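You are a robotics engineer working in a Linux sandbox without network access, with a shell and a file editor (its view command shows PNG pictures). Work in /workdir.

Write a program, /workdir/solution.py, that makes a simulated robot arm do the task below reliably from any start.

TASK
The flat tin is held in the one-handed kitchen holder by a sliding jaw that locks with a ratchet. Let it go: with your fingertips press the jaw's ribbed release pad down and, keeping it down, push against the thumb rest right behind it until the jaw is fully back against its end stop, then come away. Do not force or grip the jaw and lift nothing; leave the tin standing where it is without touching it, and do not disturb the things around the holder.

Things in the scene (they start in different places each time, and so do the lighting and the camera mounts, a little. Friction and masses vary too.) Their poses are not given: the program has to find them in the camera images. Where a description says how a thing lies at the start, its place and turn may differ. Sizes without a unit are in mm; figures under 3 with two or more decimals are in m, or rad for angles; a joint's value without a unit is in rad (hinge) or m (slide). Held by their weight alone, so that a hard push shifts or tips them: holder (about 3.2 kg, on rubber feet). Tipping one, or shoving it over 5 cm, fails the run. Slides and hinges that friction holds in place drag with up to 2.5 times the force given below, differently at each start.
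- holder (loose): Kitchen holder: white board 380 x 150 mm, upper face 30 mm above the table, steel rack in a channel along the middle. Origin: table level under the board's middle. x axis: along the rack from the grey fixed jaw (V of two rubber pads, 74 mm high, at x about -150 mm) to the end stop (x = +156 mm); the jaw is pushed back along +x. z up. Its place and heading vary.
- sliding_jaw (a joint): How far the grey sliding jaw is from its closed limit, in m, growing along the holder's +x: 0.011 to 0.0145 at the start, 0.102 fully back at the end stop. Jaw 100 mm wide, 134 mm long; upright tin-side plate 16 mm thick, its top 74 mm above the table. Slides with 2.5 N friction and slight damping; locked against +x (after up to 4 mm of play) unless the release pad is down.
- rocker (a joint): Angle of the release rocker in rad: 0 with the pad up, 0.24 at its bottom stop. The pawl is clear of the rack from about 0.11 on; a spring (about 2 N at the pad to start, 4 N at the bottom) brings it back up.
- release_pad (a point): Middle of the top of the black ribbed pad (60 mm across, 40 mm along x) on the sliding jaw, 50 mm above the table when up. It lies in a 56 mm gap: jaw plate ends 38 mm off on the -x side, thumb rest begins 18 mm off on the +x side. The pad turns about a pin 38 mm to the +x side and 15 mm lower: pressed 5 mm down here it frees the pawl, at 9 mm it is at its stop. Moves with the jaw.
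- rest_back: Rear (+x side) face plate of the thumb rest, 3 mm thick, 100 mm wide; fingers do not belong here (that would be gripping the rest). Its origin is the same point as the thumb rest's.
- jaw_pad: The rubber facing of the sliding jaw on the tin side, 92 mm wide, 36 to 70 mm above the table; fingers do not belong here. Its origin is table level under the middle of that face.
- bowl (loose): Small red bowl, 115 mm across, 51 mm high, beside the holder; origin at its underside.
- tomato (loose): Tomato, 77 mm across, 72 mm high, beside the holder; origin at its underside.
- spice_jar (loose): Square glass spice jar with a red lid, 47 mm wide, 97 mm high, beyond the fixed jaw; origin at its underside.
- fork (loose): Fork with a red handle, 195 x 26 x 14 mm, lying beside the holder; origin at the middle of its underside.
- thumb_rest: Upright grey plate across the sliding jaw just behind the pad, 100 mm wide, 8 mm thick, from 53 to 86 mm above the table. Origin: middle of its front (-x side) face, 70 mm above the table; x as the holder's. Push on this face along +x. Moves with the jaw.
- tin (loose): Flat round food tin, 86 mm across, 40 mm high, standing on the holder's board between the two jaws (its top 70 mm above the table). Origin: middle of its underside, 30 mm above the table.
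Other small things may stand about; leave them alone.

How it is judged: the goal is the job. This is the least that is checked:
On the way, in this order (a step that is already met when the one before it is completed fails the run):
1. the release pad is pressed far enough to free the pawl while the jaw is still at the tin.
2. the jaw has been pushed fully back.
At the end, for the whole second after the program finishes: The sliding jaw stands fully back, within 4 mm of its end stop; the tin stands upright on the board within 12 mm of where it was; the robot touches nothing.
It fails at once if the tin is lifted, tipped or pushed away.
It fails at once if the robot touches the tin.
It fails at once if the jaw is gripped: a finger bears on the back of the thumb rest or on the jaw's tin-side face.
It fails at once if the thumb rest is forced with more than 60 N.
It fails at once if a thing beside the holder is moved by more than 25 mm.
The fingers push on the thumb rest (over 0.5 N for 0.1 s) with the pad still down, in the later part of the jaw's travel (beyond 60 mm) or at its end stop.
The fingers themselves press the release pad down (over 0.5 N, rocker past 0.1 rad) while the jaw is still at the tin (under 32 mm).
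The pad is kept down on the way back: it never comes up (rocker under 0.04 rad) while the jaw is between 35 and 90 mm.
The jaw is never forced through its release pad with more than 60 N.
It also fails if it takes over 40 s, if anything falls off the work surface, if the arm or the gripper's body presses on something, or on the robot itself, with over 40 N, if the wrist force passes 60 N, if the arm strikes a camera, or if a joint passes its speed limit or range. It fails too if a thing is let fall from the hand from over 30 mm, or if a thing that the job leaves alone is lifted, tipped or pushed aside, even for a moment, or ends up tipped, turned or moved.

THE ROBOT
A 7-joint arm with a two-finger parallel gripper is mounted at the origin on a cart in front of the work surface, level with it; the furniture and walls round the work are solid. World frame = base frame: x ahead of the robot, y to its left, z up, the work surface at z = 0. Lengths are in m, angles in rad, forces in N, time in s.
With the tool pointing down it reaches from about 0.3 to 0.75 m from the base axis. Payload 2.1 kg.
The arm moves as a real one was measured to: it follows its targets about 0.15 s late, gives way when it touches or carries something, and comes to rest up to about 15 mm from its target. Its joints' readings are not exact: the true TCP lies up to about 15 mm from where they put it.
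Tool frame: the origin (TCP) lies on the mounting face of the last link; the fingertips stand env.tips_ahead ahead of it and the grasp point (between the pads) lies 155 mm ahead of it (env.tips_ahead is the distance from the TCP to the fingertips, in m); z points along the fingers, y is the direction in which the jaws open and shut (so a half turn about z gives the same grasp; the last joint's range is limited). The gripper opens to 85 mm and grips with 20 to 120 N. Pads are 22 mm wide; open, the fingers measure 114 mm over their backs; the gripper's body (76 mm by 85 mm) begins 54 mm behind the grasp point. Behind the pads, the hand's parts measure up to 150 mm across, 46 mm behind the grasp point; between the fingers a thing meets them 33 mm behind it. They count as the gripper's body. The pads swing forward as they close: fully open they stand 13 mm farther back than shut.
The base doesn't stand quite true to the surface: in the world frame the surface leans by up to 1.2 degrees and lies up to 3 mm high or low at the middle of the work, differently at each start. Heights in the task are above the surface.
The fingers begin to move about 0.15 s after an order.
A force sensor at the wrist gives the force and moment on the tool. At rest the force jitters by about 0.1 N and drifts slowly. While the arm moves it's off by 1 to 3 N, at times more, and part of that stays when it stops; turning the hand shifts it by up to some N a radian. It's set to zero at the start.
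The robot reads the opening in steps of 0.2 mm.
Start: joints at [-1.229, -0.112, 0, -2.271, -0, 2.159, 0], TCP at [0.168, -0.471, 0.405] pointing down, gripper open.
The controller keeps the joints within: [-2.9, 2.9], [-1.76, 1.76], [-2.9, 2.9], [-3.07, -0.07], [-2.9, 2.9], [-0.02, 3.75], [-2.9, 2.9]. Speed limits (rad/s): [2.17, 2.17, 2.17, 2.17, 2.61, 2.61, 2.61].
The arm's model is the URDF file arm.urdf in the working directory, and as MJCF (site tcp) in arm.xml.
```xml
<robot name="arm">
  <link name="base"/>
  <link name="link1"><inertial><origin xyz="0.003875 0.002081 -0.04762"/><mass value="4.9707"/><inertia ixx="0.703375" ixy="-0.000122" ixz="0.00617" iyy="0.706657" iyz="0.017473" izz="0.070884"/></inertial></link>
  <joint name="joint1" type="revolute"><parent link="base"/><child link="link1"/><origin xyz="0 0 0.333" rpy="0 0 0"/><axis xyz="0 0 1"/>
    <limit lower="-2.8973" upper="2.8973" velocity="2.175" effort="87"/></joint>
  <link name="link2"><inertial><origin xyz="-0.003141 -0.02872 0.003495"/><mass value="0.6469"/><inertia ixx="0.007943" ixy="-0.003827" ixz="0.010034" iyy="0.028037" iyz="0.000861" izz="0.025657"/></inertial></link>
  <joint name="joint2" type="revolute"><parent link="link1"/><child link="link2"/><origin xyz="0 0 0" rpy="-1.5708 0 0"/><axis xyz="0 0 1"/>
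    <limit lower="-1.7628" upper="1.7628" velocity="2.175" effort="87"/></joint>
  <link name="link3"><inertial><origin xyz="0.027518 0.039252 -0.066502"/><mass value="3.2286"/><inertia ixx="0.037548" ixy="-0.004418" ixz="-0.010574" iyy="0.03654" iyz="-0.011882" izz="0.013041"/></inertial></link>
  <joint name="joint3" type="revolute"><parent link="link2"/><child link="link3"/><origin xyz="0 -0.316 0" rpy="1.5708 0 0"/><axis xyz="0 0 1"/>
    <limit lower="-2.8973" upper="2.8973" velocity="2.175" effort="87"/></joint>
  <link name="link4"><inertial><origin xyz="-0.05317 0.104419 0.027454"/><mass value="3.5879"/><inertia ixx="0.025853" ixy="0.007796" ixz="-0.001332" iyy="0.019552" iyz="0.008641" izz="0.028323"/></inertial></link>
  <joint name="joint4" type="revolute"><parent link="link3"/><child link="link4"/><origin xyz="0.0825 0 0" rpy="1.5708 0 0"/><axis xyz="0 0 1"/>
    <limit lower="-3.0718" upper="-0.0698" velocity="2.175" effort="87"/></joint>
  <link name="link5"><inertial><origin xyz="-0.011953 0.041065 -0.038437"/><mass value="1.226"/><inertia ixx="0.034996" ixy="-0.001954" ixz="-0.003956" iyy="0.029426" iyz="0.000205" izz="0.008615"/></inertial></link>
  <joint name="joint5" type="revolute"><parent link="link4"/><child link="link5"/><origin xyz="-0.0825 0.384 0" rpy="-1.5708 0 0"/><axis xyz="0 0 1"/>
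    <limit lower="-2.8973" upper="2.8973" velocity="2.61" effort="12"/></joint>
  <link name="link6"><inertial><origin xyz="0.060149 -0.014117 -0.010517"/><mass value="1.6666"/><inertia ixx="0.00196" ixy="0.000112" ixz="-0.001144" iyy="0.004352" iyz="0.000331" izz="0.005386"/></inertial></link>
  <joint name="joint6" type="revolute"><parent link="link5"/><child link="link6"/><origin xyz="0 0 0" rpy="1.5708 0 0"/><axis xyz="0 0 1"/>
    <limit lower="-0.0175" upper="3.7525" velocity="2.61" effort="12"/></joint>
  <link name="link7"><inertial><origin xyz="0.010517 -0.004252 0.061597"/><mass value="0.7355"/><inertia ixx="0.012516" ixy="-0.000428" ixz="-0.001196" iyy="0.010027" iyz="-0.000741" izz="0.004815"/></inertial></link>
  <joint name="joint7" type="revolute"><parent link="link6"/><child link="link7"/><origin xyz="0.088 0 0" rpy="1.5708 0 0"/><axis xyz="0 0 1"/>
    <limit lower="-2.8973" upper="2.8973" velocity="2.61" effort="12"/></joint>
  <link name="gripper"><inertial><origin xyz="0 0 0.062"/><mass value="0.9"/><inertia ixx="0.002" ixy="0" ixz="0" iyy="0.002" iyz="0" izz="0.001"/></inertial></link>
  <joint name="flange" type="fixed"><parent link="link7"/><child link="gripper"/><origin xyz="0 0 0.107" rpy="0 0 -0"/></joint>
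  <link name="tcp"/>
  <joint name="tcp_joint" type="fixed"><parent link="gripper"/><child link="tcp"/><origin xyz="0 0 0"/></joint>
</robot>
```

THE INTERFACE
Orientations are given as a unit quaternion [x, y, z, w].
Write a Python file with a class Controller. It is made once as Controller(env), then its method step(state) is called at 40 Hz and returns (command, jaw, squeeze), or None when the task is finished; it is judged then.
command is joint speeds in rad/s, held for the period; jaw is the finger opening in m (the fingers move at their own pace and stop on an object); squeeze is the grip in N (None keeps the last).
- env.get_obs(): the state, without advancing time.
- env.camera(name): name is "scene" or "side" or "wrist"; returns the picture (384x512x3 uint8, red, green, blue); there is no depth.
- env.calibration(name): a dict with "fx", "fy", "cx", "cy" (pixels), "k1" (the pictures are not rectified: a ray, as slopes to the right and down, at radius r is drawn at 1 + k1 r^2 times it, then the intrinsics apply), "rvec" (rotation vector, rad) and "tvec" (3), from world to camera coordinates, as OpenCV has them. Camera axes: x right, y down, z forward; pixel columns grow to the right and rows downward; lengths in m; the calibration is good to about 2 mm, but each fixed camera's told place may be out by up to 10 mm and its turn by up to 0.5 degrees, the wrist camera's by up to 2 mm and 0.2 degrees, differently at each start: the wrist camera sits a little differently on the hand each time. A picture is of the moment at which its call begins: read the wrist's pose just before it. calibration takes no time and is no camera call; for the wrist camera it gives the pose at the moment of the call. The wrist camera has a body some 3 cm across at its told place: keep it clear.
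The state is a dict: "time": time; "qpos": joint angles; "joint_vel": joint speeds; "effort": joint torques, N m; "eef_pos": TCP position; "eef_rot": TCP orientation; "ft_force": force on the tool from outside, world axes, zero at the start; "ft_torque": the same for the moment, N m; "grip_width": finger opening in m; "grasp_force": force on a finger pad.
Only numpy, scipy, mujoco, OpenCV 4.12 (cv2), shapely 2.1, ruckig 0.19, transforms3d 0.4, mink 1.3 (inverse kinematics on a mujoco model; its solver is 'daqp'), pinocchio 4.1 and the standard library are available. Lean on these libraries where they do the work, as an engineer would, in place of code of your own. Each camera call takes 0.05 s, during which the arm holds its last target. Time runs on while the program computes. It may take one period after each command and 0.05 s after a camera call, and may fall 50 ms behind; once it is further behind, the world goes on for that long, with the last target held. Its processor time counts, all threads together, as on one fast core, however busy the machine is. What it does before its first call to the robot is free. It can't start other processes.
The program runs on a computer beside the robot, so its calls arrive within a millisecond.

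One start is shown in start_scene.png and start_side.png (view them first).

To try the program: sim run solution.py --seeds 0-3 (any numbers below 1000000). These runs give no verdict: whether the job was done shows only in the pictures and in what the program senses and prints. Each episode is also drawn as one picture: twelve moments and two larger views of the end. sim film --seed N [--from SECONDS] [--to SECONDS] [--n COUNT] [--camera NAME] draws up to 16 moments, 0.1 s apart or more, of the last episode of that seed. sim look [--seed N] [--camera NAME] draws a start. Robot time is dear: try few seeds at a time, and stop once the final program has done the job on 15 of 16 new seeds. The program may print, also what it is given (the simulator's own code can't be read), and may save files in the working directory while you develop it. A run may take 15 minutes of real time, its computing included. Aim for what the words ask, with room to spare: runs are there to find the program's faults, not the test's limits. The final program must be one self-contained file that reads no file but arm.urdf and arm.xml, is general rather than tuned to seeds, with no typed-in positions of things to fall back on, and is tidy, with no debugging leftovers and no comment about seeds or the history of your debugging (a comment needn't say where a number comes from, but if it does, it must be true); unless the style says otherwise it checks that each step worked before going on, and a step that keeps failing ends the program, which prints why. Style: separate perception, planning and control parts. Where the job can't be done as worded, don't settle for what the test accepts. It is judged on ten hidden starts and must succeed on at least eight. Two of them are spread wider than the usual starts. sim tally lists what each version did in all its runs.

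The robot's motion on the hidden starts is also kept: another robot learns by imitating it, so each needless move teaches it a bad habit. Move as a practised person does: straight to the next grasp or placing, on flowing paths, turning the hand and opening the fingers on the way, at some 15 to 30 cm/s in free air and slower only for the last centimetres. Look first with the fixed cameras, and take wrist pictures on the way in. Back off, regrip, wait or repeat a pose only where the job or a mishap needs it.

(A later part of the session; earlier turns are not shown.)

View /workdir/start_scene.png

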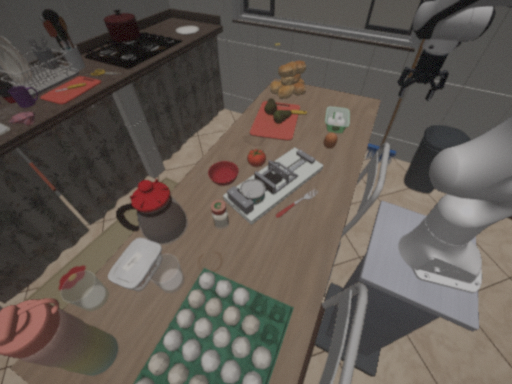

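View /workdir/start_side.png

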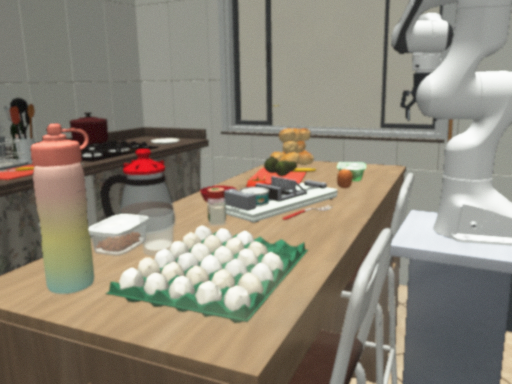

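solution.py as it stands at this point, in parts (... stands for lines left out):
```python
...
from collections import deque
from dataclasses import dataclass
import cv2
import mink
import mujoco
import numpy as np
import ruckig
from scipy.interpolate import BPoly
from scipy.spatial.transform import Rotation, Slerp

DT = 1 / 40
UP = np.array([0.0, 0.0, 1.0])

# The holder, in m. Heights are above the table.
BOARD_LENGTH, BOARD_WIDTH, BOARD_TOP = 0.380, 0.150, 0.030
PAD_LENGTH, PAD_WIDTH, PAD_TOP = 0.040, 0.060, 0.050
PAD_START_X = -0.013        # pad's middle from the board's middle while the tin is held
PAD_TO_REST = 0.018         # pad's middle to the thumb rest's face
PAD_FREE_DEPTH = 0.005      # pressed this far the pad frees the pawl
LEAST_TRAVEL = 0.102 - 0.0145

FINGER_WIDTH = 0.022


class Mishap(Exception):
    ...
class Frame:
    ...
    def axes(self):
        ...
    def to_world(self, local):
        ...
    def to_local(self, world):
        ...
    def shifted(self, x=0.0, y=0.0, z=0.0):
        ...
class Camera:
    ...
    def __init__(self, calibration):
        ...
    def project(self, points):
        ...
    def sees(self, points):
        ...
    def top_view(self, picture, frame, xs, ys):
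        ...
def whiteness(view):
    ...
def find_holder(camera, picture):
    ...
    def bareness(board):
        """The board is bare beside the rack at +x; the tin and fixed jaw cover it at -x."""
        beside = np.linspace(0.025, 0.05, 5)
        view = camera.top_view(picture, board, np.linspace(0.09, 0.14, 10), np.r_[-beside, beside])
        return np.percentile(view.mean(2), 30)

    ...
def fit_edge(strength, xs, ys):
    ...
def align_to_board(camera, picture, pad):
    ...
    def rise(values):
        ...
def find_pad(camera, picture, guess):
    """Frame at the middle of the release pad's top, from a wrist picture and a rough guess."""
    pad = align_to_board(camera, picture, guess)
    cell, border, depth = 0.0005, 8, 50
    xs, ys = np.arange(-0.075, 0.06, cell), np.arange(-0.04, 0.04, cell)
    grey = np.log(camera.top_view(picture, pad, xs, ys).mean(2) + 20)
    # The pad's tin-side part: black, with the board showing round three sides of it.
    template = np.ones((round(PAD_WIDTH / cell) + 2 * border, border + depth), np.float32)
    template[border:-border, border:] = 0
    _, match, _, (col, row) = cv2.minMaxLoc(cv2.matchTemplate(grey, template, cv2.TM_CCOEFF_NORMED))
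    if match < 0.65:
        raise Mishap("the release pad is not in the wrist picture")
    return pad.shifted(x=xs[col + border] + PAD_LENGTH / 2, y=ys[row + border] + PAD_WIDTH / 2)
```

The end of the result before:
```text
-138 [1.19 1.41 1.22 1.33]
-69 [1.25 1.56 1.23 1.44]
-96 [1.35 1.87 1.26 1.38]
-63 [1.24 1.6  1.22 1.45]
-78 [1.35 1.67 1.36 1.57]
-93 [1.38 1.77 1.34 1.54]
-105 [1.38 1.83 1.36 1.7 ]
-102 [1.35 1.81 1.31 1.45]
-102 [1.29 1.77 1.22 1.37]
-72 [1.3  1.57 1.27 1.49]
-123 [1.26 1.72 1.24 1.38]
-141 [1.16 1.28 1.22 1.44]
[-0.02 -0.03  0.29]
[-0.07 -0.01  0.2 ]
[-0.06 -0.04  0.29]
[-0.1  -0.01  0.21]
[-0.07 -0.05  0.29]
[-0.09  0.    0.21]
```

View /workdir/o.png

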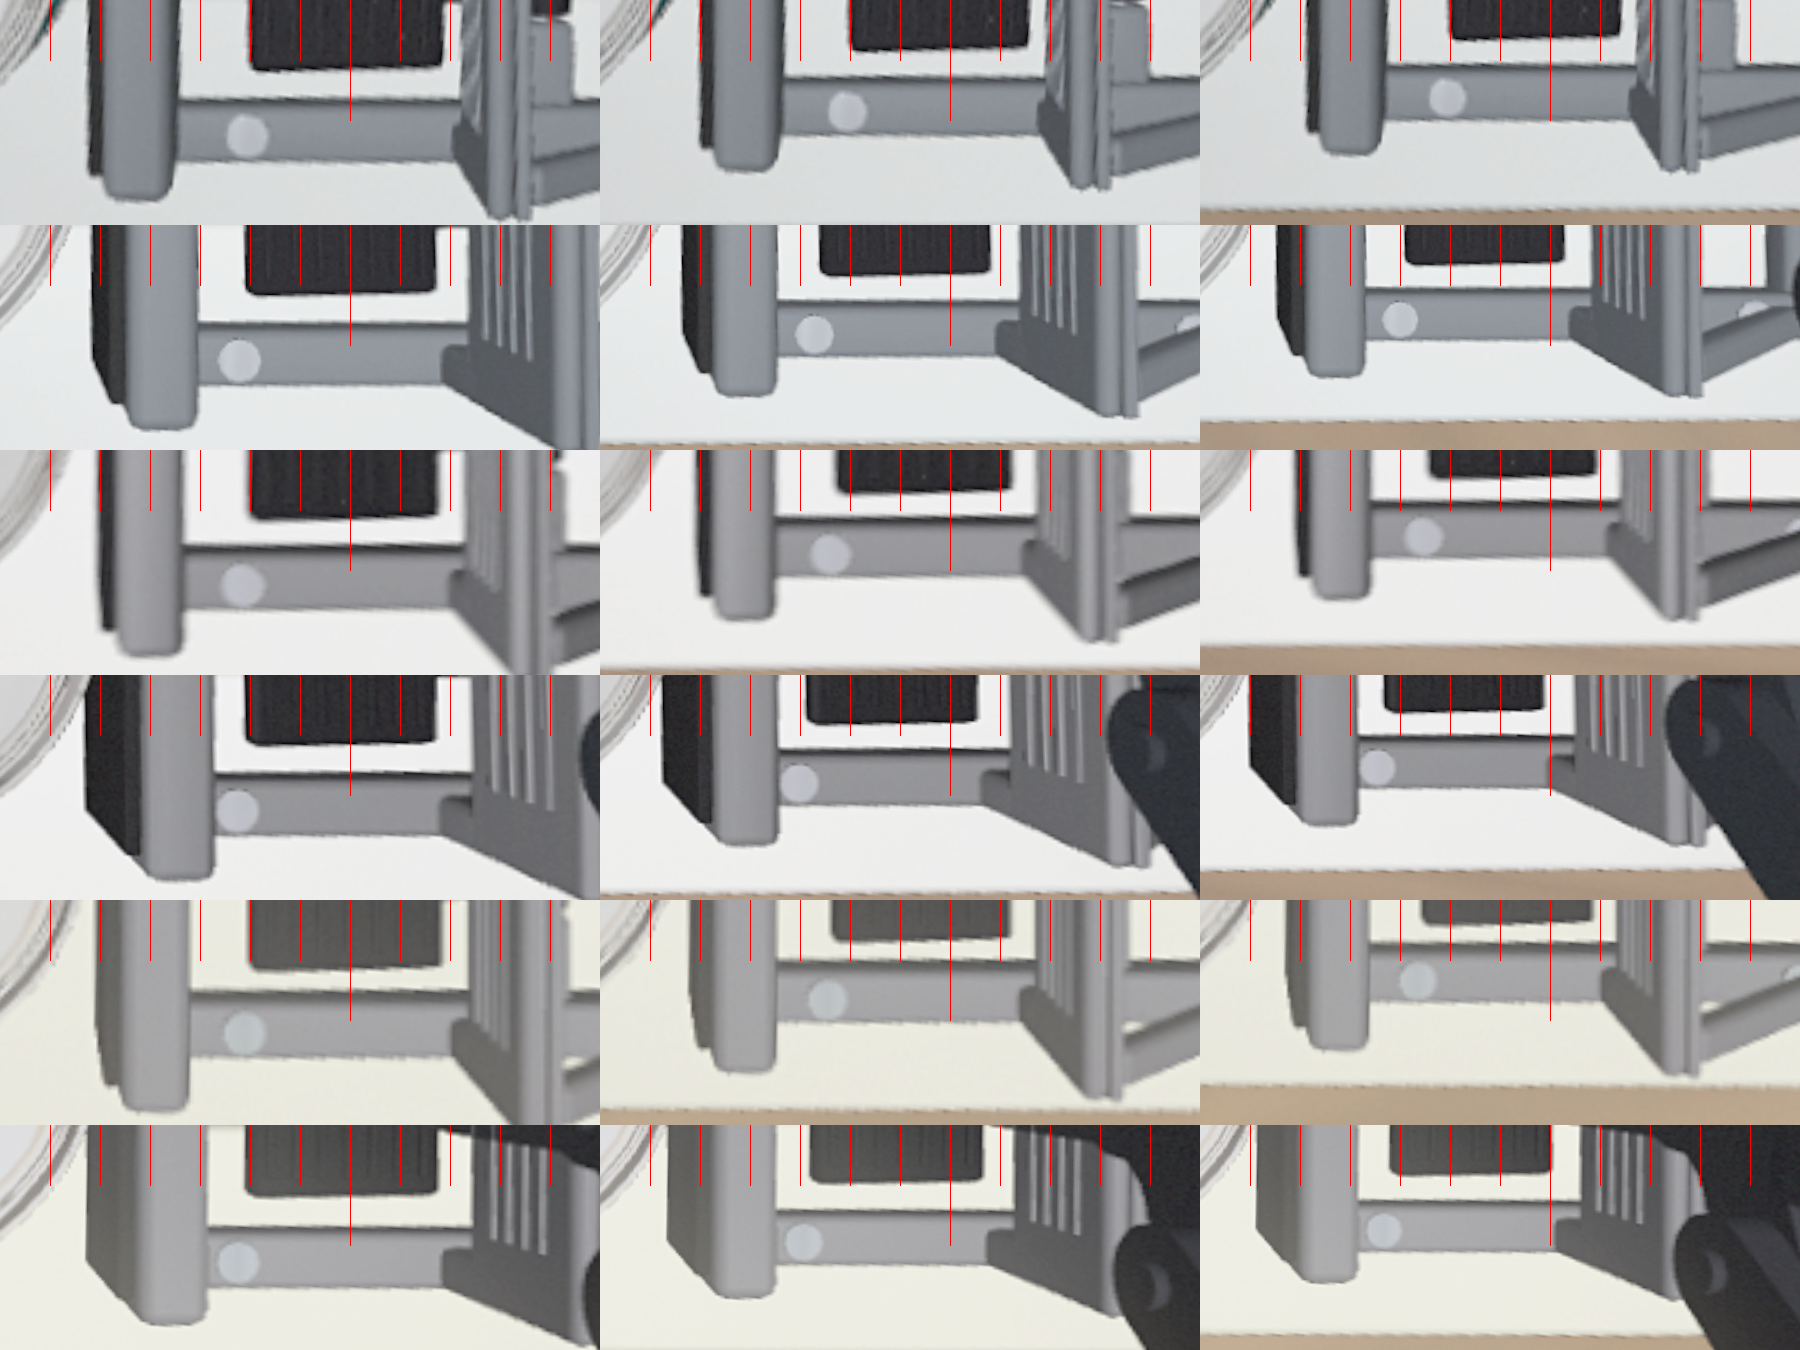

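```bash
cd /workdir; python - <<'E'
s=open('solution.py').read()
s=s.replace("PAD_LENGTH, PAD_WIDTH, PAD_TOP = 0.040, 0.060, 0.050","PAD_WIDTH, PAD_TOP = 0.060, 0.050")
s=s.replace("PAD_START_X = -0.013 ","PAD_START_X = -0.005 ")
s=s.replace("PAD_TO_REST =","PAD_TO_EDGE = 0.024         # pad's middle to its tin-side edge, measured in wrist pictures\nPAD_TO_REST =")
s=s.replace("+ PAD_LENGTH / 2","+ PAD_TO_EDGE")
a=s.index('        """The board is bare'); b=s.index("    ends = ")
s=s[:a]+'''        """The board's +x end is mostly bare; the tin and the fixed jaw darken the other."""
        return camera.top_view(picture, board, np.arange(0.10, 0.18, cell),
                               np.arange(-0.065, 0.066, cell)).mean()

'''+s[b:]
s+='''

# ------------------------------------------------------------------ planning

LEAN = 0.22                 # leaning back so, the fingertips lie flat on the pressed pad
LANDING_GAP = 0.002         # between the fingers and the thumb rest as they meet the pad
FEEL_DISTANCE = 0.008       # the approach ends this far short of the pad
HOVER = 0.09                # the hand comes away this far
LAST_JOINT_REACH = 2.7


def hand_turn(pad):
    """Turn of the hand from the holder's heading that keeps the last joint in range, and
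    the last joint's angle then. The turn is zero for all but a narrow band of headings."""
    x, y, _ = pad.to_world([LEAST_TRAVEL / 2, 0, 0])
    wanted = (np.arctan2(y, x) - pad.heading + np.pi) % (2 * np.pi) - np.pi
    return wanted - np.clip(wanted, -LAST_JOINT_REACH, LAST_JOINT_REACH)


def press_rotation(pad, turn):
    """Fingers side by side across the pad, wrist camera on the tin's side."""
    return Rotation.from_euler("ZYZ", [pad.heading, -LEAN, turn]) * Rotation.from_euler("x", np.pi)


def finger_direction(pad):
    return pad.axes @ [np.sin(LEAN), 0, -np.cos(LEAN)]


def landing_point(pad):
    """Middle of the fingertips at the moment their lower edge meets the pad."""
    half = FINGER_WIDTH / 2
    return pad.to_world([PAD_TO_REST - LANDING_GAP - half * np.cos(LEAN), 0, half * np.sin(LEAN)])


class Glide:
    """Jerk-limited motion of some coordinates towards a goal that may change on the way."""

    def __init__(self, size, speed, acceleration, braking=None):
        self.generator = ruckig.Ruckig(size, DT)
        self.input, self.output = ruckig.InputParameter(size), ruckig.OutputParameter(size)
        self.input.current_position = self.input.target_position = size * [0.0]
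        self.input.max_velocity = size * [speed]
        self.input.max_acceleration = size * [acceleration]
        self.input.min_acceleration = size * [-(braking or acceleration)]
        self.input.max_jerk = size * [6 * acceleration]
        self.arrived = True

    def aim(self, position, velocity=0.0):
        self.input.target_position = list(position)
        self.input.target_velocity = len(position) * [velocity]
        self.arrived = False

    def advance(self):
        self.arrived = self.generator.update(self.input, self.output) == ruckig.Result.Finished
        self.output.pass_to_input(self.input)
        return np.array(self.output.new_position)


class Approach:
    """One curve from the hand to just short of the pad, ending along the fingers' direction.
    Better estimates of the pad are blended in while it is being followed."""

    def __init__(self, tip, rotation, pad, end_speed):
        self.pad = pad
        end = landing_point(pad) - FEEL_DISTANCE * finger_direction(pad)
        corner = end - np.clip(tip[2] - end[2], 0.05, 0.16) * finger_direction(pad)
        self.curve = BPoly(np.array([tip, corner, corner, end])[:, None], [0, 1])
        self.knots = np.linspace(0, 1, 400)
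        steps = np.linalg.norm(np.diff(self.curve(self.knots), axis=0), axis=1)
        self.lengths = np.r_[0, np.cumsum(steps)]
        self.turning_length = np.interp(0.6, self.knots, self.lengths)
        self.rotations = Slerp([0, 1], Rotation.concatenate([rotation, press_rotation(pad, hand_turn(pad))]))
        self.progress = Glide(1, speed=0.28, acceleration=0.7, braking=0.2)
        self.progress.aim(self.lengths[-1:], end_speed)
        self.correction = Glide(4, speed=0.2, acceleration=0.9)

    @property
    def finished(self):
        return self.progress.arrived

    def correct(self, pad):
        self.correction.aim([*(pad.origin - self.pad.origin), pad.heading - self.pad.heading])

    def advance(self):
        (length,), correction = self.progress.advance(), self.correction.advance()
        turned = np.sin(np.pi / 2 * np.clip(length / self.turning_length, 0, 1))
        return (self.curve(np.interp(length, self.lengths, self.knots)) + correction[:3],
                Rotation.from_euler("z", correction[3]) * self.rotations(turned))


# ------------------------------------------------------------------- control

ARM_LAG = 0.15
TRIM_RATE = 4.0             # 1/s
SQUEEZE = 60.0
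PRESS_FORCE = 7.0           # holds the pad at its stop
STOP_FORCE = 14.0           # twice the jaw's greatest drag
FEEL_SPEED, PUSH_SPEED = 0.035, 0.12
GIVE = 0.006                # m/s per N of force error
ATTEMPTS = 3


class Arm:
    """Turns fingertip poses into joint speeds and trims away what friction leaves undone."""

    def __init__(self, tips_ahead):
        spec = mujoco.MjSpec.from_file("arm.xml")
        spec.body("gripper").add_site(name="tips", pos=[0, 0, tips_ahead])
        model = spec.compile()
        self.target, self.probe = mink.Configuration(model), mink.Configuration(model)
        self.reach = mink.FrameTask("tips", "site", position_cost=1.0, orientation_cost=0.2)
        self.posture = mink.PostureTask(model, cost=[0, 0, 0.02, 0, 0, 0, 0], gain=0.1)
        self.limits = [mink.ConfigurationLimit(model, gain=0.2, min_distance_from_limits=0.06),
                       mink.VelocityLimit(model, {model.joint(i).name: 1.7 for i in range(7)})]
        self.trim_position, self.trim_turn = np.zeros(3), np.zeros(3)
        self.forces = deque(maxlen=8)
        self.force_zero = np.zeros(3)
        self.time = self.lagged = self.tip = self.rotation = self.goal = None

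    def pose_at(self, joints):
        self.probe.update(joints)
        pose = self.probe.get_transform_frame_to_world("tips", "site")
        return pose.translation(), Rotation.from_matrix(pose.rotation().as_matrix())

    def sense(self, state):
        self.tip, self.rotation = self.pose_at(state["qpos"])
        if self.time is None:
            self.time, self.lagged = state["time"], np.array(state["qpos"])
            self.goal = self.tip, self.rotation
            self.target.update(self.lagged)
            self.posture.set_target(self.lagged)
        self.lagged += (self.target.q - self.lagged) * -np.expm1((self.time - state["time"]) / ARM_LAG)
        self.time = state["time"]
        self.forces.append(np.array(state["ft_force"]))

    def zero_force(self):
        self.force_zero = np.mean(self.forces, axis=0)

    def force_in(self, frame):
        """The force that the hand exerts, along the frame's axes."""
        return (self.force_zero - np.mean(list(self.forces)[-2:], axis=0)) @ frame.axes

    def move(self, tip, rotation, touching=False):
        """The command for one period. In contact, position error is force and is not trimmed."""
        self.goal = tip, rotation
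        due_tip, due_rotation = self.pose_at(self.lagged)
        turn_error = (due_rotation * self.rotation.inv()).as_rotvec()
        self.trim_turn += TRIM_RATE * DT * (np.clip(turn_error, -0.15, 0.15) - self.trim_turn)
        if not touching:
            error = np.clip(due_tip - self.tip, -0.02, 0.02)
            self.trim_position += TRIM_RATE * DT * (error - self.trim_position)
        trimmed = Rotation.from_rotvec(self.trim_turn) * rotation
        self.reach.set_target(mink.SE3.from_rotation_and_translation(
            mink.SO3.from_matrix(trimmed.as_matrix()), tip + self.trim_position))
        speeds = mink.solve_ik(self.target, [self.reach, self.posture], DT, "daqp",
                               damping=1e-5, limits=self.limits)
        self.target.integrate_inplace(speeds, DT)
        return speeds, 0.0, SQUEEZE

    def nudge(self, frame, velocity):
        """The command that moves the goal, in contact, at a velocity along the frame's axes."""
        tip, rotation = self.goal
        return self.move(tip + frame.axes @ velocity * DT, rotation, touching=True)


class Controller:
    """The steps of the job, each a generator of commands that raises Mishap if it fails."""

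    def __init__(self, env):
        cv2.setNumThreads(1)
        self.env = env
        self.arm = Arm(env.tips_ahead)
        self.pad = None         # where the pad is now
        self.pad_start = None   # where it was with the jaw at the tin
        self.commands = self.job()

    def step(self, state):
        self.arm.sense(state)
        return next(self.commands, None)

    def job(self):
        try:
            self.pad = find_holder(*self.photograph("scene"))
            yield from self.approach()
            yield from self.press(PRESS_FORCE)
            yield from self.push(PRESS_FORCE)
        except Mishap as mishap:
            print(mishap)
        yield from self.come_away()

    def photograph(self, name):
        return Camera(self.env.calibration(name)), self.env.camera(name)

    def pad_in_view(self):
        corners = self.pad.to_world([[x, y, 0] for x in (-0.065, 0.05) for y in (-0.11, 0.11)])
        return Camera(self.env.calibration("wrist")).sees(corners)

    def height(self):
        """How far the fingertips are above meeting the raised pad."""
        return self.arm.tip[2] - landing_point(self.pad)[2]

    def approach(self):
        """Fly to the pad, with one wrist picture when it comes into view and one closer in."""
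        path = Approach(*self.arm.goal, self.pad, FEEL_SPEED)
        looks = [lambda: self.pad_in_view() or self.height() < 0.11, lambda: self.height() < 0.085]
        while not path.finished:
            if looks and looks[0]():
                looks.pop(0)
                self.pad = find_pad(*self.photograph("wrist"), self.pad)
                path.correct(self.pad)
            yield self.arm.move(*path.advance())
        self.arm.zero_force()

    def sinking_speed(self, force):
        """Speed along z that brings the downward force to the given one."""
        return np.clip(-GIVE * (force + self.arm.force_in(self.pad)[2]), -FEEL_SPEED, FEEL_SPEED)

    def press(self, force):
        """Go on along the fingers until the pad is down."""
        deadline = self.arm.time + 3.0
        while self.arm.time < deadline:
            along, _, up = self.arm.force_in(self.pad)
            if -up > 0.75 * force and self.height() < -PAD_FREE_DEPTH:
                self.pad_start = self.pad_start or self.pad
                return
            sink = self.sinking_speed(force)
            yield self.arm.nudge(self.pad, [-sink * np.tan(LEAN) * (along < 2.0), 0, sink])
        raise Mishap("the pad did not go down")

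    def push(self, force):
        """Keep the pad down and push the thumb rest until the jaw stops."""
        speed, stopped = 0.0, 0.0
        deadline = self.arm.time + 6.0
        while stopped < 0.2:
            along = self.arm.force_in(self.pad)[0]
            travel = (self.arm.tip - landing_point(self.pad_start)) @ self.pad.axes[:, 0]
            if self.arm.time > deadline or travel > LEAST_TRAVEL + 0.025:
                raise Mishap("the end stop was not felt")
            room = max(LEAST_TRAVEL - travel - speed * ARM_LAG, 0.0)
            speed = min(speed + 0.5 * DT, PUSH_SPEED, np.sqrt(FEEL_SPEED ** 2 + 0.5 * room),
                        2 * GIVE * (STOP_FORCE + 1.0 - along))
            stopped = stopped + DT if along > STOP_FORCE - 1.0 else 0.0
            yield self.arm.nudge(self.pad, [speed, 0, 0.5 * self.sinking_speed(force)])
        print("travel", travel)
        self.pad = self.pad_start.shifted(x=travel)

    def come_away(self):
        """Let the pad up and draw the fingers back out of the gap."""
        start, rotation = self.arm.goal
        end = self.arm.tip - HOVER * finger_direction(self.pad)
        clear = self.arm.tip - 0.03 * finger_direction(self.pad) - 0.005 * self.pad.axes[:, 0]
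        curve = BPoly(np.array([start, clear, clear, end])[:, None], [0, 1])
        progress = Glide(1, speed=1.8, acceleration=5.0)
        progress.aim([1.0])
        while not progress.arrived:
            yield self.arm.move(curve(progress.advance()[0]), rotation, touching=True)
        for _ in range(6):
            yield self.arm.move(end, rotation, touching=True)
        self.pad = find_pad(*self.photograph("wrist"), self.pad)
        print("seen", self.pad_start.to_local(self.pad.origin))
'''
open('solution.py','w').write(s)
E
cat > dbg_tail.py <<'E'

import pickle, time
_C=Controller
class Controller(_C):
    def __init__(s,env):
        s.log=[];s.pics=[];super().__init__(env)
    def photograph(s,name):
        c=s.env.calibration(name); cam,i=super().photograph(name)
        s.pics.append((name,c,i,s.arm.time,None if s.pad is None else (s.pad.origin,s.pad.heading),s.arm.tip.copy())); return cam,i
    def step(s,st):
        o=super().step(st)
        g=s.commands
        while getattr(g,'gi_yieldfrom',None) is not None: g=g.gi_yieldfrom
        if s.pad is not None:
            s.log.append(dict(st,ph=g.__name__,tip=s.arm.tip.copy(),goal=s.arm.goal[0].copy(),rerr=(s.arm.rotation*s.arm.goal[1].inv()).as_rotvec(),trim=s.arm.trim_position.copy(),F=s.arm.force_in(s.pad),cmd=None if o is None else o[0]))
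        if o is None:
            p=s.pad_start or s.pad; n='runs/r_%d.pkl'%time.time_ns(); print(n)
            pickle.dump(dict(log=s.log,pics=s.pics,pad=(p.origin,p.heading),end=(s.pad.origin,s.pad.heading)),open(n,'wb'))
        return o
E
mkdir -p runs; cat > go.sh <<'E'
cat solution.py dbg_tail.py $2 > dbg.py; mkdir -p old; mv runs/* old/ 2>/dev/null; sim run dbg.py --seeds $1
E
cat > show.py <<'E'
from solution import *
import pickle,glob,sys
np.set_printoptions(precision=1,suppress=True,linewidth=200,formatter={'float':'{:6.1f}'.format})
for f in sys.argv[2:]:
    d=pickle.load(open(f,'rb')); P=Frame(*d['pad']); print(f,P.origin*1e3,np.degrees(P.heading),[(round(p[3],2),P.to_local(p[5])*1e3) for p in d['pics']])
    for l in d['log'][::int(sys.argv[1])]:
        t=P.to_local(l['tip'])
        if t[2]<.13: print('%.2f %-9s'%(l['time'],l['ph']),'tip',t*1e3,'goal',P.to_local(l['goal'])*1e3,'trim',l['trim']@P.axes*1e3,'F',l['F'],'rot',np.degrees(l['rerr']@P.axes))
E
sh go.sh 0-1; python show.py 3 runs/*
```

```text
seed 0: ran (8.85 s)
  peaks (forces smoothed over 0.04 s; joint_speed as a share of its limit): {'wrist_N': 17.59, 'joint_speed': 0.66}
  printed:
    travel 0.09082549752142993
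    seen [ 0.08881821 -0.00232476 -0.00088132]
    runs/r_1799215496874077475.pkl
seed 1: ran (9.1 s)
  peaks (forces smoothed over 0.04 s; joint_speed as a share of its limit): {'wrist_N': 18.19, 'joint_speed': 0.36}
  printed:
    travel 0.09241905029652837
    seen [ 9.13897669e-02 -4.36418175e-03  5.68784920e-05]
    runs/r_1799215498899213512.pkl
seed 0 drawn, picture: /workdir/pics/film_17_0.png
seed 1 drawn, picture: /workdir/pics/film_17_1.png
2 run
runs/r_1799215496874077475.pkl [ 620.3  -57.7   54.0] -134.82662439772108 [(0.0, array([ 612.3,  -29.7,  176.5])), (2.55, array([  41.4,   -9.6,  135.7])), (2.9, array([  10.1,   -8.5,   85.8])), (7.5, array([  74.5,    7.8,   81.6]))]
2.65 approach  tip [  21.9   -9.0  122.1] goal [   5.5  -11.6  102.5] trim [   1.2    6.7   -1.7] F [   1.3   -5.8    0.4] rot [   0.0   -0.6   -0.2]
2.73 approach  tip [  13.7   -8.4  111.1] goal [   1.4  -10.2   88.9] trim [   2.1    6.1   -1.3] F [   2.0   -4.9    2.4] rot [  -0.3   -0.9   -0.4]
2.80 approach  tip [  10.4   -8.2  100.5] goal [  -0.4   -8.6   76.2] trim [   2.2    5.6   -1.0] F [   1.5   -5.9    2.2] rot [  -0.7   -1.3   -0.9]
2.88 approach  tip [  10.1   -8.6   89.6] goal [  -0.9   -7.0   64.6] trim [   1.3    5.5   -1.0] F [  -0.3   -6.1    0.6] rot [  -1.3   -1.8   -1.5]
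3.00 approach  tip [   8.4   -6.9   70.4] goal [  -0.9   -5.4   54.1] trim [  -0.4    5.5   -0.5] F [  -1.2   -5.9    1.2] rot [  -1.5   -1.9   -2.0]
3.08 approach  tip [   6.8   -5.7   61.1] goal [  -0.7   -3.7   44.8] trim [  -1.8    5.4    0.3] F [  -0.4   -5.2    1.2] rot [  -1.5   -1.7   -2.5]
3.15 approach  tip [   4.3   -4.0   54.1] goal [  -0.6   -2.1   36.6] trim [  -2.7    5.3    0.6] F [  -0.0   -5.3    1.6] rot [  -1.3   -1.3   -2.8]
3.23 approach  tip [   1.5   -2.4   47.4] goal [  -0.4   -0.5   29.6] trim [  -3.0    5.0    0.4] F [  -0.7   -5.9    0.8] rot [  -1.0   -0.9   -2.9]
3.30 approach  tip [  -0.4   -1.6   40.1] goal [   0.5   -0.0   23.6] trim [  -2.8    4.9    0.1] F [   0.0   -5.8    0.7] rot [  -0.8   -0.4   -2.6]
3.38 approach  tip [  -1.2   -1.1   32.4] goal [   1.7   -0.1   18.3] trim [  -2.3    4.9   -0.0] F [  -0.9   -5.6    1.2] rot [  -0.8   -0.1   -2.2]
3.45 approach  tip [  -0.7   -0.6   25.0] goal [   2.6   -0.1   14.1] trim [  -1.8    4.9    0.2] F [  -0.3   -5.0    0.6] rot [  -0.7    0.0   -1.8]
3.52 approach  tip [   0.6   -0.1   18.7] goal [   3.3   -0.2   11.0] trim [  -1.5    4.9    0.7] F [   0.4   -5.5    2.1] rot [  -0.6    0.0   -1.4]
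3.60 press     tip [   2.0    0.1   14.0] goal [   3.9   -0.2    8.5] trim [  -1.5    4.8    0.9] F [  -0.2    0.2    0.5] rot [  -0.4   -0.0   -1.0]
3.67 press     tip [   3.0    0.2   11.0] goal [   4.5   -0.2    5.8] trim [  -1.5    4.8    0.9] F [  -0.5    0.4    0.3] rot [  -0.3   -0.0   -0.8]
3.75 press     tip [   3.5    0.1    9.3] goal [   5.1   -0.2    3.2] trim [  -1.5    4.8    0.9] F [  -0.2    0.4   -0.3] rot [  -0.2   -0.0   -0.5]
3.83 press     tip [   4.0   -0.0    7.9] goal [   5.7   -0.2    0.6] trim [  -1.5    4.8    0.9] F [   0.2   -0.1   -0.7] rot [  -0.1   -0.0   -0.4]
3.90 press     tip [   4.6   -0.2    6.1] goal [   6.3   -0.2   -2.0] trim [  -1.5    4.8    0.9] F [   0.2    0.0   -0.5] rot [  -0.0   -0.0   -0.3]
3.98 press     tip [   5.2   -0.3    3.8] goal [   6.8   -0.2   -4.6] trim [  -1.5    4.8    0.9] F [   0.6    0.6   -1.5] rot [   0.0    0.0   -0.2]
4.05 press     tip [   4.7   -0.2    2.1] goal [   7.3   -0.2   -6.6] trim [  -1.5    4.8    0.9] F [   1.7    1.3   -2.7] rot [   0.1    0.1   -0.1]
4.12 press     tip [   4.3   -0.2    0.6] goal [   7.5   -0.2   -8.4] trim [  -1.5    4.8    0.9] F [   2.0    1.1   -3.1] rot [   0.1    0.2   -0.1]
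4.20 press     tip [   4.0   -0.2   -0.9] goal [   7.5   -0.2  -10.0] trim [  -1.5    4.8    0.9] F [   2.7    1.3   -3.7] rot [   0.2    0.3   -0.0]
4.28 press     tip [   3.7   -0.2   -2.4] goal [   7.5   -0.2  -11.4] trim [  -1.5    4.8    0.9] F [   3.1    1.5   -4.1] rot [   0.2    0.4    0.0]
4.35 press     tip [   3.4   -0.2   -3.8] goal [   7.5   -0.2  -12.8] trim [  -1.5    4.8    0.9] F [   3.1    1.4   -3.7] rot [   0.2    0.4    0.0]
4.42 press     tip [   3.2   -0.2   -5.1] goal [   7.5   -0.2  -14.2] trim [  -1.5    4.8    0.9] F [   3.3    1.7   -3.9] rot [   0.2    0.4    0.1]
4.50 push      tip [   3.1   -0.2   -5.8] goal [   8.5   -0.2  -14.5] trim [  -1.5    4.8    0.9] F [   2.9    1.9   -8.5] rot [   0.2    0.5    0.1]
4.58 push      tip [   3.2   -0.2   -5.8] goal [  12.2   -0.2  -14.1] trim [  -1.5    4.8    0.9] F [   2.6    2.0   -8.6] rot [   0.2    0.4    0.1]
4.65 push      tip [   3.2   -0.2   -5.8] goal [  18.8   -0.2  -13.7] trim [  -1.5    4.8    0.9] F [   2.7    2.1   -8.6] rot [   0.2    0.4    0.1]
4.72 push      tip [   3.4   -0.1   -5.8] goal [  27.6   -0.2  -13.4] trim [  -1.5    4.8    0.9] F [   4.3    3.0   -8.8] rot [   0.2    0.4    0.1]
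4.80 push      tip [   4.3    0.0   -6.0] goal [  35.8   -0.2  -12.7] trim [  -1.5    4.8    0.9] F [   6.4    4.0  -10.9] rot [   0.2    0.4    0.1]
4.88 push      tip [   8.2   -0.0   -6.0] goal [  42.8   -0.2  -11.7] trim [  -1.5    4.8    0.9] F [   7.2    4.3  -11.1] rot [   0.0    0.3   -0.0]
4.95 push      tip [  15.9   -0.2   -6.0] goal [  49.6   -0.2  -10.8] trim [  -1.5    4.8    0.9] F [   7.4    5.2  -10.7] rot [  -0.3    0.0   -0.1]
5.03 push      tip [  24.9   -0.5   -6.0] goal [  57.1   -0.2  -10.2] trim [  -1.5    4.8    0.9] F [   6.6    5.0   -9.3] rot [  -0.6   -0.2   -0.3]
5.10 push      tip [  33.6   -0.7   -6.1] goal [  65.4   -0.2   -9.9] trim [  -1.5    4.8    0.9] F [   5.6    6.0   -7.5] rot [  -0.7   -0.3   -0.3]
5.17 push      tip [  41.5   -1.0   -6.2] goal [  74.3   -0.2   -9.8] trim [  -1.5    4.8    0.9] F [   4.8    5.8   -7.4] rot [  -0.7   -0.3   -0.3]
5.25 push      tip [  49.3   -1.2   -6.3] goal [  82.6   -0.2   -9.6] trim [  -1.5    4.8    0.9] F [   6.0    4.8   -8.7] rot [  -0.6   -0.3   -0.3]
5.33 push      tip [  57.6   -1.5   -6.4] goal [  90.5   -0.2   -9.3] trim [  -1.5    4.8    0.9] F [   6.6    6.0   -7.7] rot [  -0.5   -0.3   -0.2]
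5.40 push      tip [  66.4   -1.8   -6.5] goal [  97.4   -0.2   -9.1] trim [  -1.5    4.8    0.9] F [   6.6    7.2   -7.3] rot [  -0.4   -0.3   -0.2]
5.47 push      tip [  75.1   -2.1   -6.5] goal [ 102.9   -0.2   -9.0] trim [  -1.5    4.8    0.9] F [   5.9    6.7   -7.8] rot [  -0.3   -0.2   -0.1]
5.55 push      tip [  83.1   -2.4   -6.6] goal [ 106.9   -0.2   -8.8] trim [  -1.5    4.8    0.9] F [   5.8    6.6   -8.0] rot [  -0.2   -0.2   -0.1]
5.62 push      tip [  89.8   -2.7   -6.6] goal [ 109.6   -0.2   -8.8] trim [  -1.5    4.8    0.9] F [   5.5    6.7   -6.9] rot [  -0.2   -0.1   -0.1]
5.70 push      tip [  94.0   -1.7   -6.4] goal [ 112.2   -0.2   -8.9] trim [  -1.5    4.8    0.9] F [   6.3    3.8   -6.3] rot [   0.1    0.1    0.0]
5.78 push      tip [  95.6   -0.8   -6.2] goal [ 114.8   -0.2   -9.1] trim [  -1.5    4.8    0.9] F [  10.5    7.1   -6.6] rot [   0.4    0.4    0.1]
5.85 push      tip [  95.6   -0.9   -6.2] goal [ 117.5   -0.2   -9.3] trim [  -1.5    4.8    0.9] F [   9.1    4.1   -5.4] rot [   0.6    0.6    0.2]
5.92 push      tip [  95.8   -0.9   -6.2] goal [ 120.1   -0.2   -9.5] trim [  -1.5    4.8    0.9] F [  11.1    5.0   -6.3] rot [   0.7    0.7    0.2]
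6.00 push      tip [  95.9   -0.8   -6.2] goal [ 122.5   -0.2   -9.7] trim [  -1.5    4.8    0.9] F [  12.8    5.4   -6.4] rot [   0.7    0.8    0.3]
6.08 push      tip [  96.0   -0.8   -6.2] goal [ 123.5   -0.2   -9.8] trim [  -1.5    4.8    0.9] F [  14.3    6.0   -6.3] rot [   0.8    0.8    0.3]
6.15 push      tip [  96.1   -0.8   -6.2] goal [ 123.2   -0.2  -10.0] trim [  -1.5    4.8    0.9] F [  15.6    6.3   -6.3] rot [   0.8    0.8    0.3]
6.22 push      tip [  96.1   -0.8   -6.2] goal [ 122.5   -0.2  -10.1] trim [  -1.5    4.8    0.9] F [  15.7    6.4   -6.2] rot [   0.8    0.8    0.3]
6.30 come_away tip [  96.1   -0.8   -6.2] goal [ 122.3   -0.2   -9.9] trim [  -1.5    4.8    0.9] F [  15.5    6.2   -6.3] rot [   0.8    0.8    0.3]
6.38 come_away tip [  96.1   -0.8   -6.2] goal [ 120.7   -0.2   -8.5] trim [  -1.5    4.8    0.9] F [  15.4    6.1   -6.2] rot [   0.8    0.8    0.3]
6.45 come_away tip [  96.0   -0.9   -6.2] goal [ 116.5   -0.3   -4.9] trim [  -1.5    4.8    0.9] F [  14.8    5.8   -6.1] rot [   0.8    0.8    0.3]
6.53 come_away tip [  95.8   -0.8   -6.1] goal [ 110.1   -0.4    0.8] trim [  -1.5    4.8    0.9] F [  12.8    5.7   -5.2] rot [   0.8    0.8    0.3]
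6.60 come_away tip [  95.5   -0.8   -5.8] goal [ 102.6   -0.5    7.8] trim [  -1.5    4.8    0.9] F [   9.1    5.7   -2.3] rot [   0.8    0.8    0.4]
6.67 come_away tip [  95.1   -0.9   -5.2] goal [  95.2   -0.6   15.7] trim [  -1.5    4.8    0.9] F [   6.6    2.2    8.2] rot [   0.7    0.7    0.4]
6.75 come_away tip [  94.5   -0.6   -3.5] goal [  89.3   -0.7   24.3] trim [  -1.5    4.8    0.9] F [   2.7    1.6    7.7] rot [   0.5    0.4    0.4]
6.83 come_away tip [  92.5    1.1    3.1] goal [  85.1   -0.8   34.1] trim [  -1.5    4.8    0.9] F [  -1.6    1.2    0.9] rot [   0.3   -0.2    0.4]
6.90 come_away tip [  87.8    5.3   14.3] goal [  82.1   -0.8   45.5] trim [  -1.5    4.8    0.9] F [  -0.3   -0.2   -1.4] rot [   0.4   -0.6    0.4]
6.97 come_away tip [  82.4    8.4   26.7] goal [  79.9   -0.8   57.6] trim [  -1.5    4.8    0.9] F [   0.4   -0.2   -1.1] rot [   0.6   -0.8    0.5]
7.05 come_away tip [  78.5    9.6   38.8] goal [  78.3   -0.8   68.5] trim [  -1.5    4.8    0.9] F [   0.2   -0.4   -0.8] rot [   0.8   -1.1    0.6]
7.12 come_away tip [  76.2    9.8   50.6] goal [  77.2   -0.8   76.5] trim [  -1.5    4.8    0.9] F [   0.8    0.8   -1.2] rot [   0.9   -1.3    0.5]
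7.20 come_away tip [  75.2    9.9   62.1] goal [  76.6   -0.8   80.6] trim [  -1.5    4.8    0.9] F [   0.2    1.0   -1.0] rot [   0.8   -1.2    0.2]
7.28 come_away tip [  74.8    9.8   72.2] goal [  76.4   -0.8   81.6] trim [  -1.5    4.8    0.9] F [  -0.1    0.4   -0.4] rot [   0.7   -1.1    0.0]
7.35 come_away tip [  74.5    9.1   79.0] goal [  76.4   -0.8   81.6] trim [  -1.5    4.8    0.9] F [   0.7   -0.3   -1.9] rot [   0.6   -0.9   -0.1]
7.42 come_away tip [  74.4    8.2   81.7] goal [  76.4   -0.8   81.6] trim [  -1.5    4.8    0.9] F [   0.0    0.7   -1.7] rot [   0.4   -0.7   -0.1]
7.50 job       tip [  74.5    7.8   81.6] goal [  76.4   -0.8   81.6] trim [  -1.5    4.8    0.9] F [   0.2    0.3   -0.1] rot [   0.2   -0.6   -0.1]
runs/r_1799215498899213512.pkl [ 553.4   97.0   51.4] -62.35807016022269 [(0.0, array([ 324.2, -605.3,  179.1])), (2.7, array([  11.3,  -65.9,  145.3])), (3.2, array([  -7.9,  -11.8,   86.0])), (7.75, array([  84.7,    7.2,   83.0]))]
2.95 approach  tip [  -8.6  -24.3  123.5] goal [ -14.6   -9.0  101.1] trim [  10.4    3.3   -2.8] F [   1.1    0.1   -1.3] rot [   0.1    0.5   -0.4]
3.02 approach  tip [  -9.9  -18.2  114.9] goal [ -12.8   -5.3   87.9] trim [  10.3    2.9   -3.2] F [   0.6   -0.4   -1.2] rot [  -0.5    0.5   -0.7]
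3.10 approach  tip [ -10.0  -14.9  103.9] goal [ -10.4   -3.4   75.4] trim [  10.1    3.3   -3.9] F [   0.7   -0.8   -0.8] rot [  -1.3    0.4   -0.9]
3.17 approach  tip [  -8.6  -12.5   90.7] goal [  -8.5   -2.1   63.8] trim [   9.8    4.1   -4.2] F [   0.8   -1.2   -1.4] rot [  -2.0    0.3   -0.8]
3.30 approach  tip [  -4.4   -8.9   66.9] goal [  -6.3   -1.2   53.3] trim [   9.0    5.2   -3.1] F [   0.9   -1.5    0.8] rot [  -2.1    0.1   -0.6]
3.38 approach  tip [  -2.5   -7.4   55.7] goal [  -4.1   -0.5   44.0] trim [   7.9    6.2   -1.1] F [   0.2    0.4    1.1] rot [  -2.0    0.1   -0.5]
3.45 approach  tip [  -1.4   -5.1   48.4] goal [  -2.1   -0.1   35.8] trim [   6.9    6.9    0.4] F [   0.6   -1.3   -0.5] rot [  -1.7   -0.0   -0.4]
3.52 approach  tip [  -0.6   -2.7   43.1] goal [  -0.5   -0.0   28.5] trim [   6.3    7.2    1.0] F [   1.4    0.2   -0.1] rot [  -1.3   -0.2   -0.3]
3.60 approach  tip [   0.4   -0.9   38.2] goal [   0.8   -0.0   22.4] trim [   5.8    7.2    0.9] F [   0.9   -0.5    0.1] rot [  -0.9   -0.3   -0.2]
3.67 approach  tip [   1.7    0.2   32.8] goal [   1.9   -0.0   17.3] trim [   5.4    6.9    0.4] F [   1.0   -0.6    0.0] rot [  -0.7   -0.3   -0.2]
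3.75 approach  tip [   3.1    0.8   26.7] goal [   2.8   -0.0   13.3] trim [   4.9    6.7   -0.1] F [   0.6   -1.7   -0.3] rot [  -0.5   -0.4   -0.2]
3.83 approach  tip [   4.3    0.9   20.4] goal [   3.5   -0.0   10.4] trim [   4.4    6.4   -0.3] F [   0.3   -0.9   -0.4] rot [  -0.5   -0.3   -0.2]
3.90 press     tip [   5.0    1.2   14.8] goal [   3.9   -0.0    8.5] trim [   4.2    6.4   -0.3] F [   1.8    1.1   -1.1] rot [  -0.4   -0.2   -0.2]
3.98 press     tip [   4.8    1.7   11.1] goal [   4.5   -0.0    5.8] trim [   4.2    6.4   -0.3] F [   0.4    1.0    1.0] rot [  -0.3   -0.2   -0.1]
4.05 press     tip [   4.9    1.9    8.6] goal [   5.1   -0.0    3.2] trim [   4.2    6.4   -0.3] F [   1.6    0.8   -1.2] rot [  -0.2   -0.1   -0.1]
4.12 press     tip [   4.9    2.2    7.3] goal [   5.6   -0.0    0.8] trim [   4.2    6.4   -0.3] F [   1.6    0.9   -1.7] rot [  -0.1   -0.1   -0.1]
4.20 press     tip [   5.0    2.5    6.2] goal [   5.9   -0.0   -1.3] trim [   4.2    6.4   -0.3] F [   2.0    0.8   -2.6] rot [  -0.1   -0.1   -0.0]
4.28 press     tip [   5.0    2.7    4.8] goal [   5.9   -0.0   -3.3] trim [   4.2    6.4   -0.3] F [   2.3    0.6   -2.9] rot [   0.0   -0.1   -0.0]
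4.35 press     tip [   4.8    2.8    3.3] goal [   5.9   -0.0   -4.6] trim [   4.2    6.4   -0.3] F [   2.7    0.8   -3.8] rot [   0.0   -0.1   -0.0]
4.42 press     tip [   4.8    2.8    1.5] goal [   5.9   -0.0   -6.1] trim [   4.2    6.4   -0.3] F [   2.7    0.9   -3.8] rot [   0.1   -0.1    0.0]
4.50 press     tip [   4.5    2.9   -0.4] goal [   5.9   -0.0   -7.5] trim [   4.2    6.4   -0.3] F [   3.5    0.7   -3.9] rot [   0.1   -0.0    0.0]
4.58 press     tip [   4.2    2.9   -2.1] goal [   5.9   -0.0   -8.9] trim [   4.2    6.4   -0.3] F [   3.7    0.4   -4.1] rot [   0.1    0.0    0.0]
4.65 press     tip [   3.9    2.8   -3.4] goal [   5.9   -0.0  -10.1] trim [   4.2    6.4   -0.3] F [   3.7    0.6   -4.2] rot [   0.1    0.0    0.0]
4.72 press     tip [   3.7    2.8   -4.5] goal [   5.9   -0.0  -11.5] trim [   4.2    6.4   -0.3] F [   4.1    0.9   -4.2] rot [   0.1    0.1   -0.0]
4.80 push      tip [   3.7    2.9   -5.1] goal [   6.9   -0.0  -11.6] trim [   4.2    6.4   -0.3] F [   5.4    2.4   -8.9] rot [   0.1    0.0    0.0]
4.88 push      tip [   3.8    2.9   -5.1] goal [  10.6   -0.0  -11.2] trim [   4.2    6.4   -0.3] F [   5.5    2.6   -8.7] rot [   0.1   -0.0   -0.0]
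4.95 push      tip [   3.9    2.9   -5.1] goal [  17.2   -0.0  -10.8] trim [   4.2    6.4   -0.3] F [   5.6    2.8   -8.6] rot [   0.1   -0.0   -0.0]
5.03 push      tip [   4.9    2.7   -5.0] goal [  25.3   -0.0  -10.5] trim [   4.2    6.4   -0.3] F [   6.2    1.8   -8.0] rot [   0.1   -0.0   -0.1]
5.10 push      tip [   8.4    2.4   -4.8] goal [  32.5   -0.0  -10.8] trim [   4.2    6.4   -0.3] F [   7.1    0.2   -4.8] rot [   0.3   -0.0   -0.5]
5.17 push      tip [  14.9    1.9   -4.6] goal [  40.2   -0.0  -11.2] trim [   4.2    6.4   -0.3] F [   6.2    0.4   -5.2] rot [   0.6   -0.0   -1.1]
5.25 push      tip [  23.1    1.6   -4.6] goal [  47.4   -0.0  -11.8] trim [   4.2    6.4   -0.3] F [   7.0   -0.6   -3.6] rot [   0.7   -0.0   -1.4]
5.33 push      tip [  31.7    1.3   -4.6] goal [  55.6   -0.0  -12.2] trim [   4.2    6.4   -0.3] F [   5.9    1.3   -6.0] rot [   0.7   -0.1   -1.5]
5.40 push      tip [  40.1    1.0   -4.7] goal [  64.0   -0.0  -12.5] trim [   4.2    6.4   -0.3] F [   5.8    1.8   -5.6] rot [   0.7   -0.1   -1.3]
5.47 push      tip [  48.2    0.6   -4.7] goal [  72.2   -0.0  -12.6] trim [   4.2    6.4   -0.3] F [   6.0    1.5   -6.7] rot [   0.6   -0.2   -1.1]
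5.55 push      tip [  56.4    0.4   -4.8] goal [  80.3   -0.0  -12.5] trim [   4.2    6.4   -0.3] F [   5.7    1.3   -7.7] rot [   0.5   -0.2   -0.8]
5.62 push      tip [  64.8    0.1   -4.8] goal [  87.5   -0.0  -12.5] trim [   4.2    6.4   -0.3] F [   7.0    2.2   -7.0] rot [   0.4   -0.3   -0.5]
5.70 push      tip [  73.3   -0.2   -4.8] goal [  93.3   -0.0  -12.6] trim [   4.2    6.4   -0.3] F [   6.1    2.6   -6.7] rot [   0.3   -0.4   -0.2]
5.78 push      tip [  81.5   -0.5   -4.8] goal [  97.6   -0.0  -12.6] trim [   4.2    6.4   -0.3] F [   6.9    2.5   -7.2] rot [   0.2   -0.4   -0.0]
5.85 push      tip [  88.6   -0.7   -4.8] goal [ 100.4   -0.0  -12.4] trim [   4.2    6.4   -0.3] F [   5.9    3.6   -7.9] rot [   0.2   -0.5    0.1]
5.92 push      tip [  94.3   -0.9   -4.8] goal [ 103.0   -0.0  -12.2] trim [   4.2    6.4   -0.3] F [   6.0    4.3   -7.9] rot [   0.2   -0.5    0.3]
6.00 push      tip [  97.2   -0.9   -5.0] goal [ 105.7   -0.0  -11.7] trim [   4.2    6.4   -0.3] F [   9.3    6.0  -10.9] rot [   0.2   -0.4    0.3]
6.08 push      tip [  97.2   -0.8   -4.9] goal [ 108.3   -0.0  -10.7] trim [   4.2    6.4   -0.3] F [   9.0    6.6  -11.4] rot [   0.2   -0.3    0.4]
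6.15 push      tip [  97.3   -0.8   -4.9] goal [ 110.9   -0.0   -9.9] trim [   4.2    6.4   -0.3] F [  10.9    6.5  -10.4] rot [   0.2   -0.1    0.4]
6.22 push      tip [  97.4   -0.9   -4.8] goal [ 113.4   -0.0   -9.3] trim [   4.2    6.4   -0.3] F [  12.5    6.0   -9.1] rot [   0.2    0.1    0.3]
6.30 push      tip [  97.6   -0.9   -4.7] goal [ 114.8   -0.0   -8.9] trim [   4.2    6.4   -0.3] F [  14.0    5.8   -8.3] rot [   0.2    0.3    0.3]
6.38 push      tip [  97.7   -0.9   -4.7] goal [ 114.8   -0.0   -8.7] trim [   4.2    6.4   -0.3] F [  15.3    6.0   -8.0] rot [   0.2    0.4    0.2]
6.45 push      tip [  97.7   -0.9   -4.7] goal [ 114.3   -0.0   -8.4] trim [   4.2    6.4   -0.3] F [  15.6    5.8   -8.2] rot [   0.1    0.4    0.2]
6.53 come_away tip [  97.7   -0.9   -4.7] goal [ 114.1   -0.0   -8.3] trim [   4.2    6.4   -0.3] F [  15.0    5.9   -8.0] rot [   0.0    0.4    0.2]
6.60 come_away tip [  97.7   -0.9   -4.7] goal [ 113.3   -0.1   -7.4] trim [   4.2    6.4   -0.3] F [  14.8    5.8   -7.8] rot [  -0.0    0.5    0.2]
6.67 come_away tip [  97.6   -0.9   -4.7] goal [ 110.9   -0.1   -4.6] trim [   4.2    6.4   -0.3] F [  14.4    5.9   -7.6] rot [  -0.0    0.5    0.2]
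6.75 come_away tip [  97.6   -0.8   -4.6] goal [ 106.7   -0.3    0.4] trim [   4.2    6.4   -0.3] F [  13.4    6.0   -7.3] rot [  -0.0    0.5    0.2]
6.83 come_away tip [  97.4   -0.7   -4.5] goal [ 101.3   -0.4    7.0] trim [   4.2    6.4   -0.3] F [  11.3    5.9   -4.6] rot [  -0.0    0.5    0.2]
6.90 come_away tip [  97.3   -0.6   -4.3] goal [  95.7   -0.6   14.6] trim [   4.2    6.4   -0.3] F [   7.9    5.6   -1.2] rot [  -0.1    0.5    0.2]
6.97 come_away tip [  97.0   -0.4   -3.8] goal [  90.8   -0.7   22.9] trim [   4.2    6.4   -0.3] F [   4.3    4.9    3.7] rot [  -0.2    0.4    0.2]
7.05 come_away tip [  96.4    0.9   -1.4] goal [  87.1   -0.8   32.1] trim [   4.2    6.4   -0.3] F [   2.0    4.1    3.9] rot [  -0.1    0.4    0.3]
7.12 come_away tip [  95.2    4.8    5.9] goal [  84.3   -0.9   43.0] trim [   4.2    6.4   -0.3] F [   1.3    2.0    1.0] rot [   0.3    0.1    0.6]
7.20 come_away tip [  94.2   10.7   18.7] goal [  82.1   -0.9   55.1] trim [   4.2    6.4   -0.3] F [   1.0    0.5    1.0] rot [   1.0   -0.4    0.8]
7.28 come_away tip [  92.7   13.3   33.0] goal [  80.3   -0.9   66.6] trim [   4.2    6.4   -0.3] F [  -0.9    0.2    0.4] rot [   1.1   -0.9    1.0]
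7.35 come_away tip [  90.7   13.4   47.0] goal [  79.0   -0.9   75.7] trim [   4.2    6.4   -0.3] F [   0.0    1.7   -0.9] rot [   1.0   -1.2    0.8]
7.42 come_away tip [  88.9   12.3   60.3] goal [  78.3   -0.9   81.1] trim [   4.2    6.4   -0.3] F [  -0.1    0.8   -0.8] rot [   0.8   -1.3    0.3]
7.50 come_away tip [  87.5   11.0   71.7] goal [  78.0   -0.9   83.0] trim [   4.2    6.4   -0.3] F [  -0.2    0.5   -2.5] rot [   0.7   -1.3   -0.2]
7.58 come_away tip [  86.4    9.7   79.7] goal [  78.0   -0.9   83.1] trim [   4.2    6.4   -0.3] F [  -0.0    1.1   -1.5] rot [   0.5   -1.1   -0.6]
7.65 come_away tip [  85.8    8.4   83.3] goal [  78.0   -0.9   83.1] trim [   4.2    6.4   -0.3] F [  -0.1    1.0   -1.5] rot [   0.3   -0.9   -0.8]
7.72 come_away tip [  85.0    7.4   83.3] goal [  78.0   -0.9   83.1] trim [   4.2    6.4   -0.3] F [  -0.2    0.6   -0.6] rot [   0.1   -0.6   -0.7]
```

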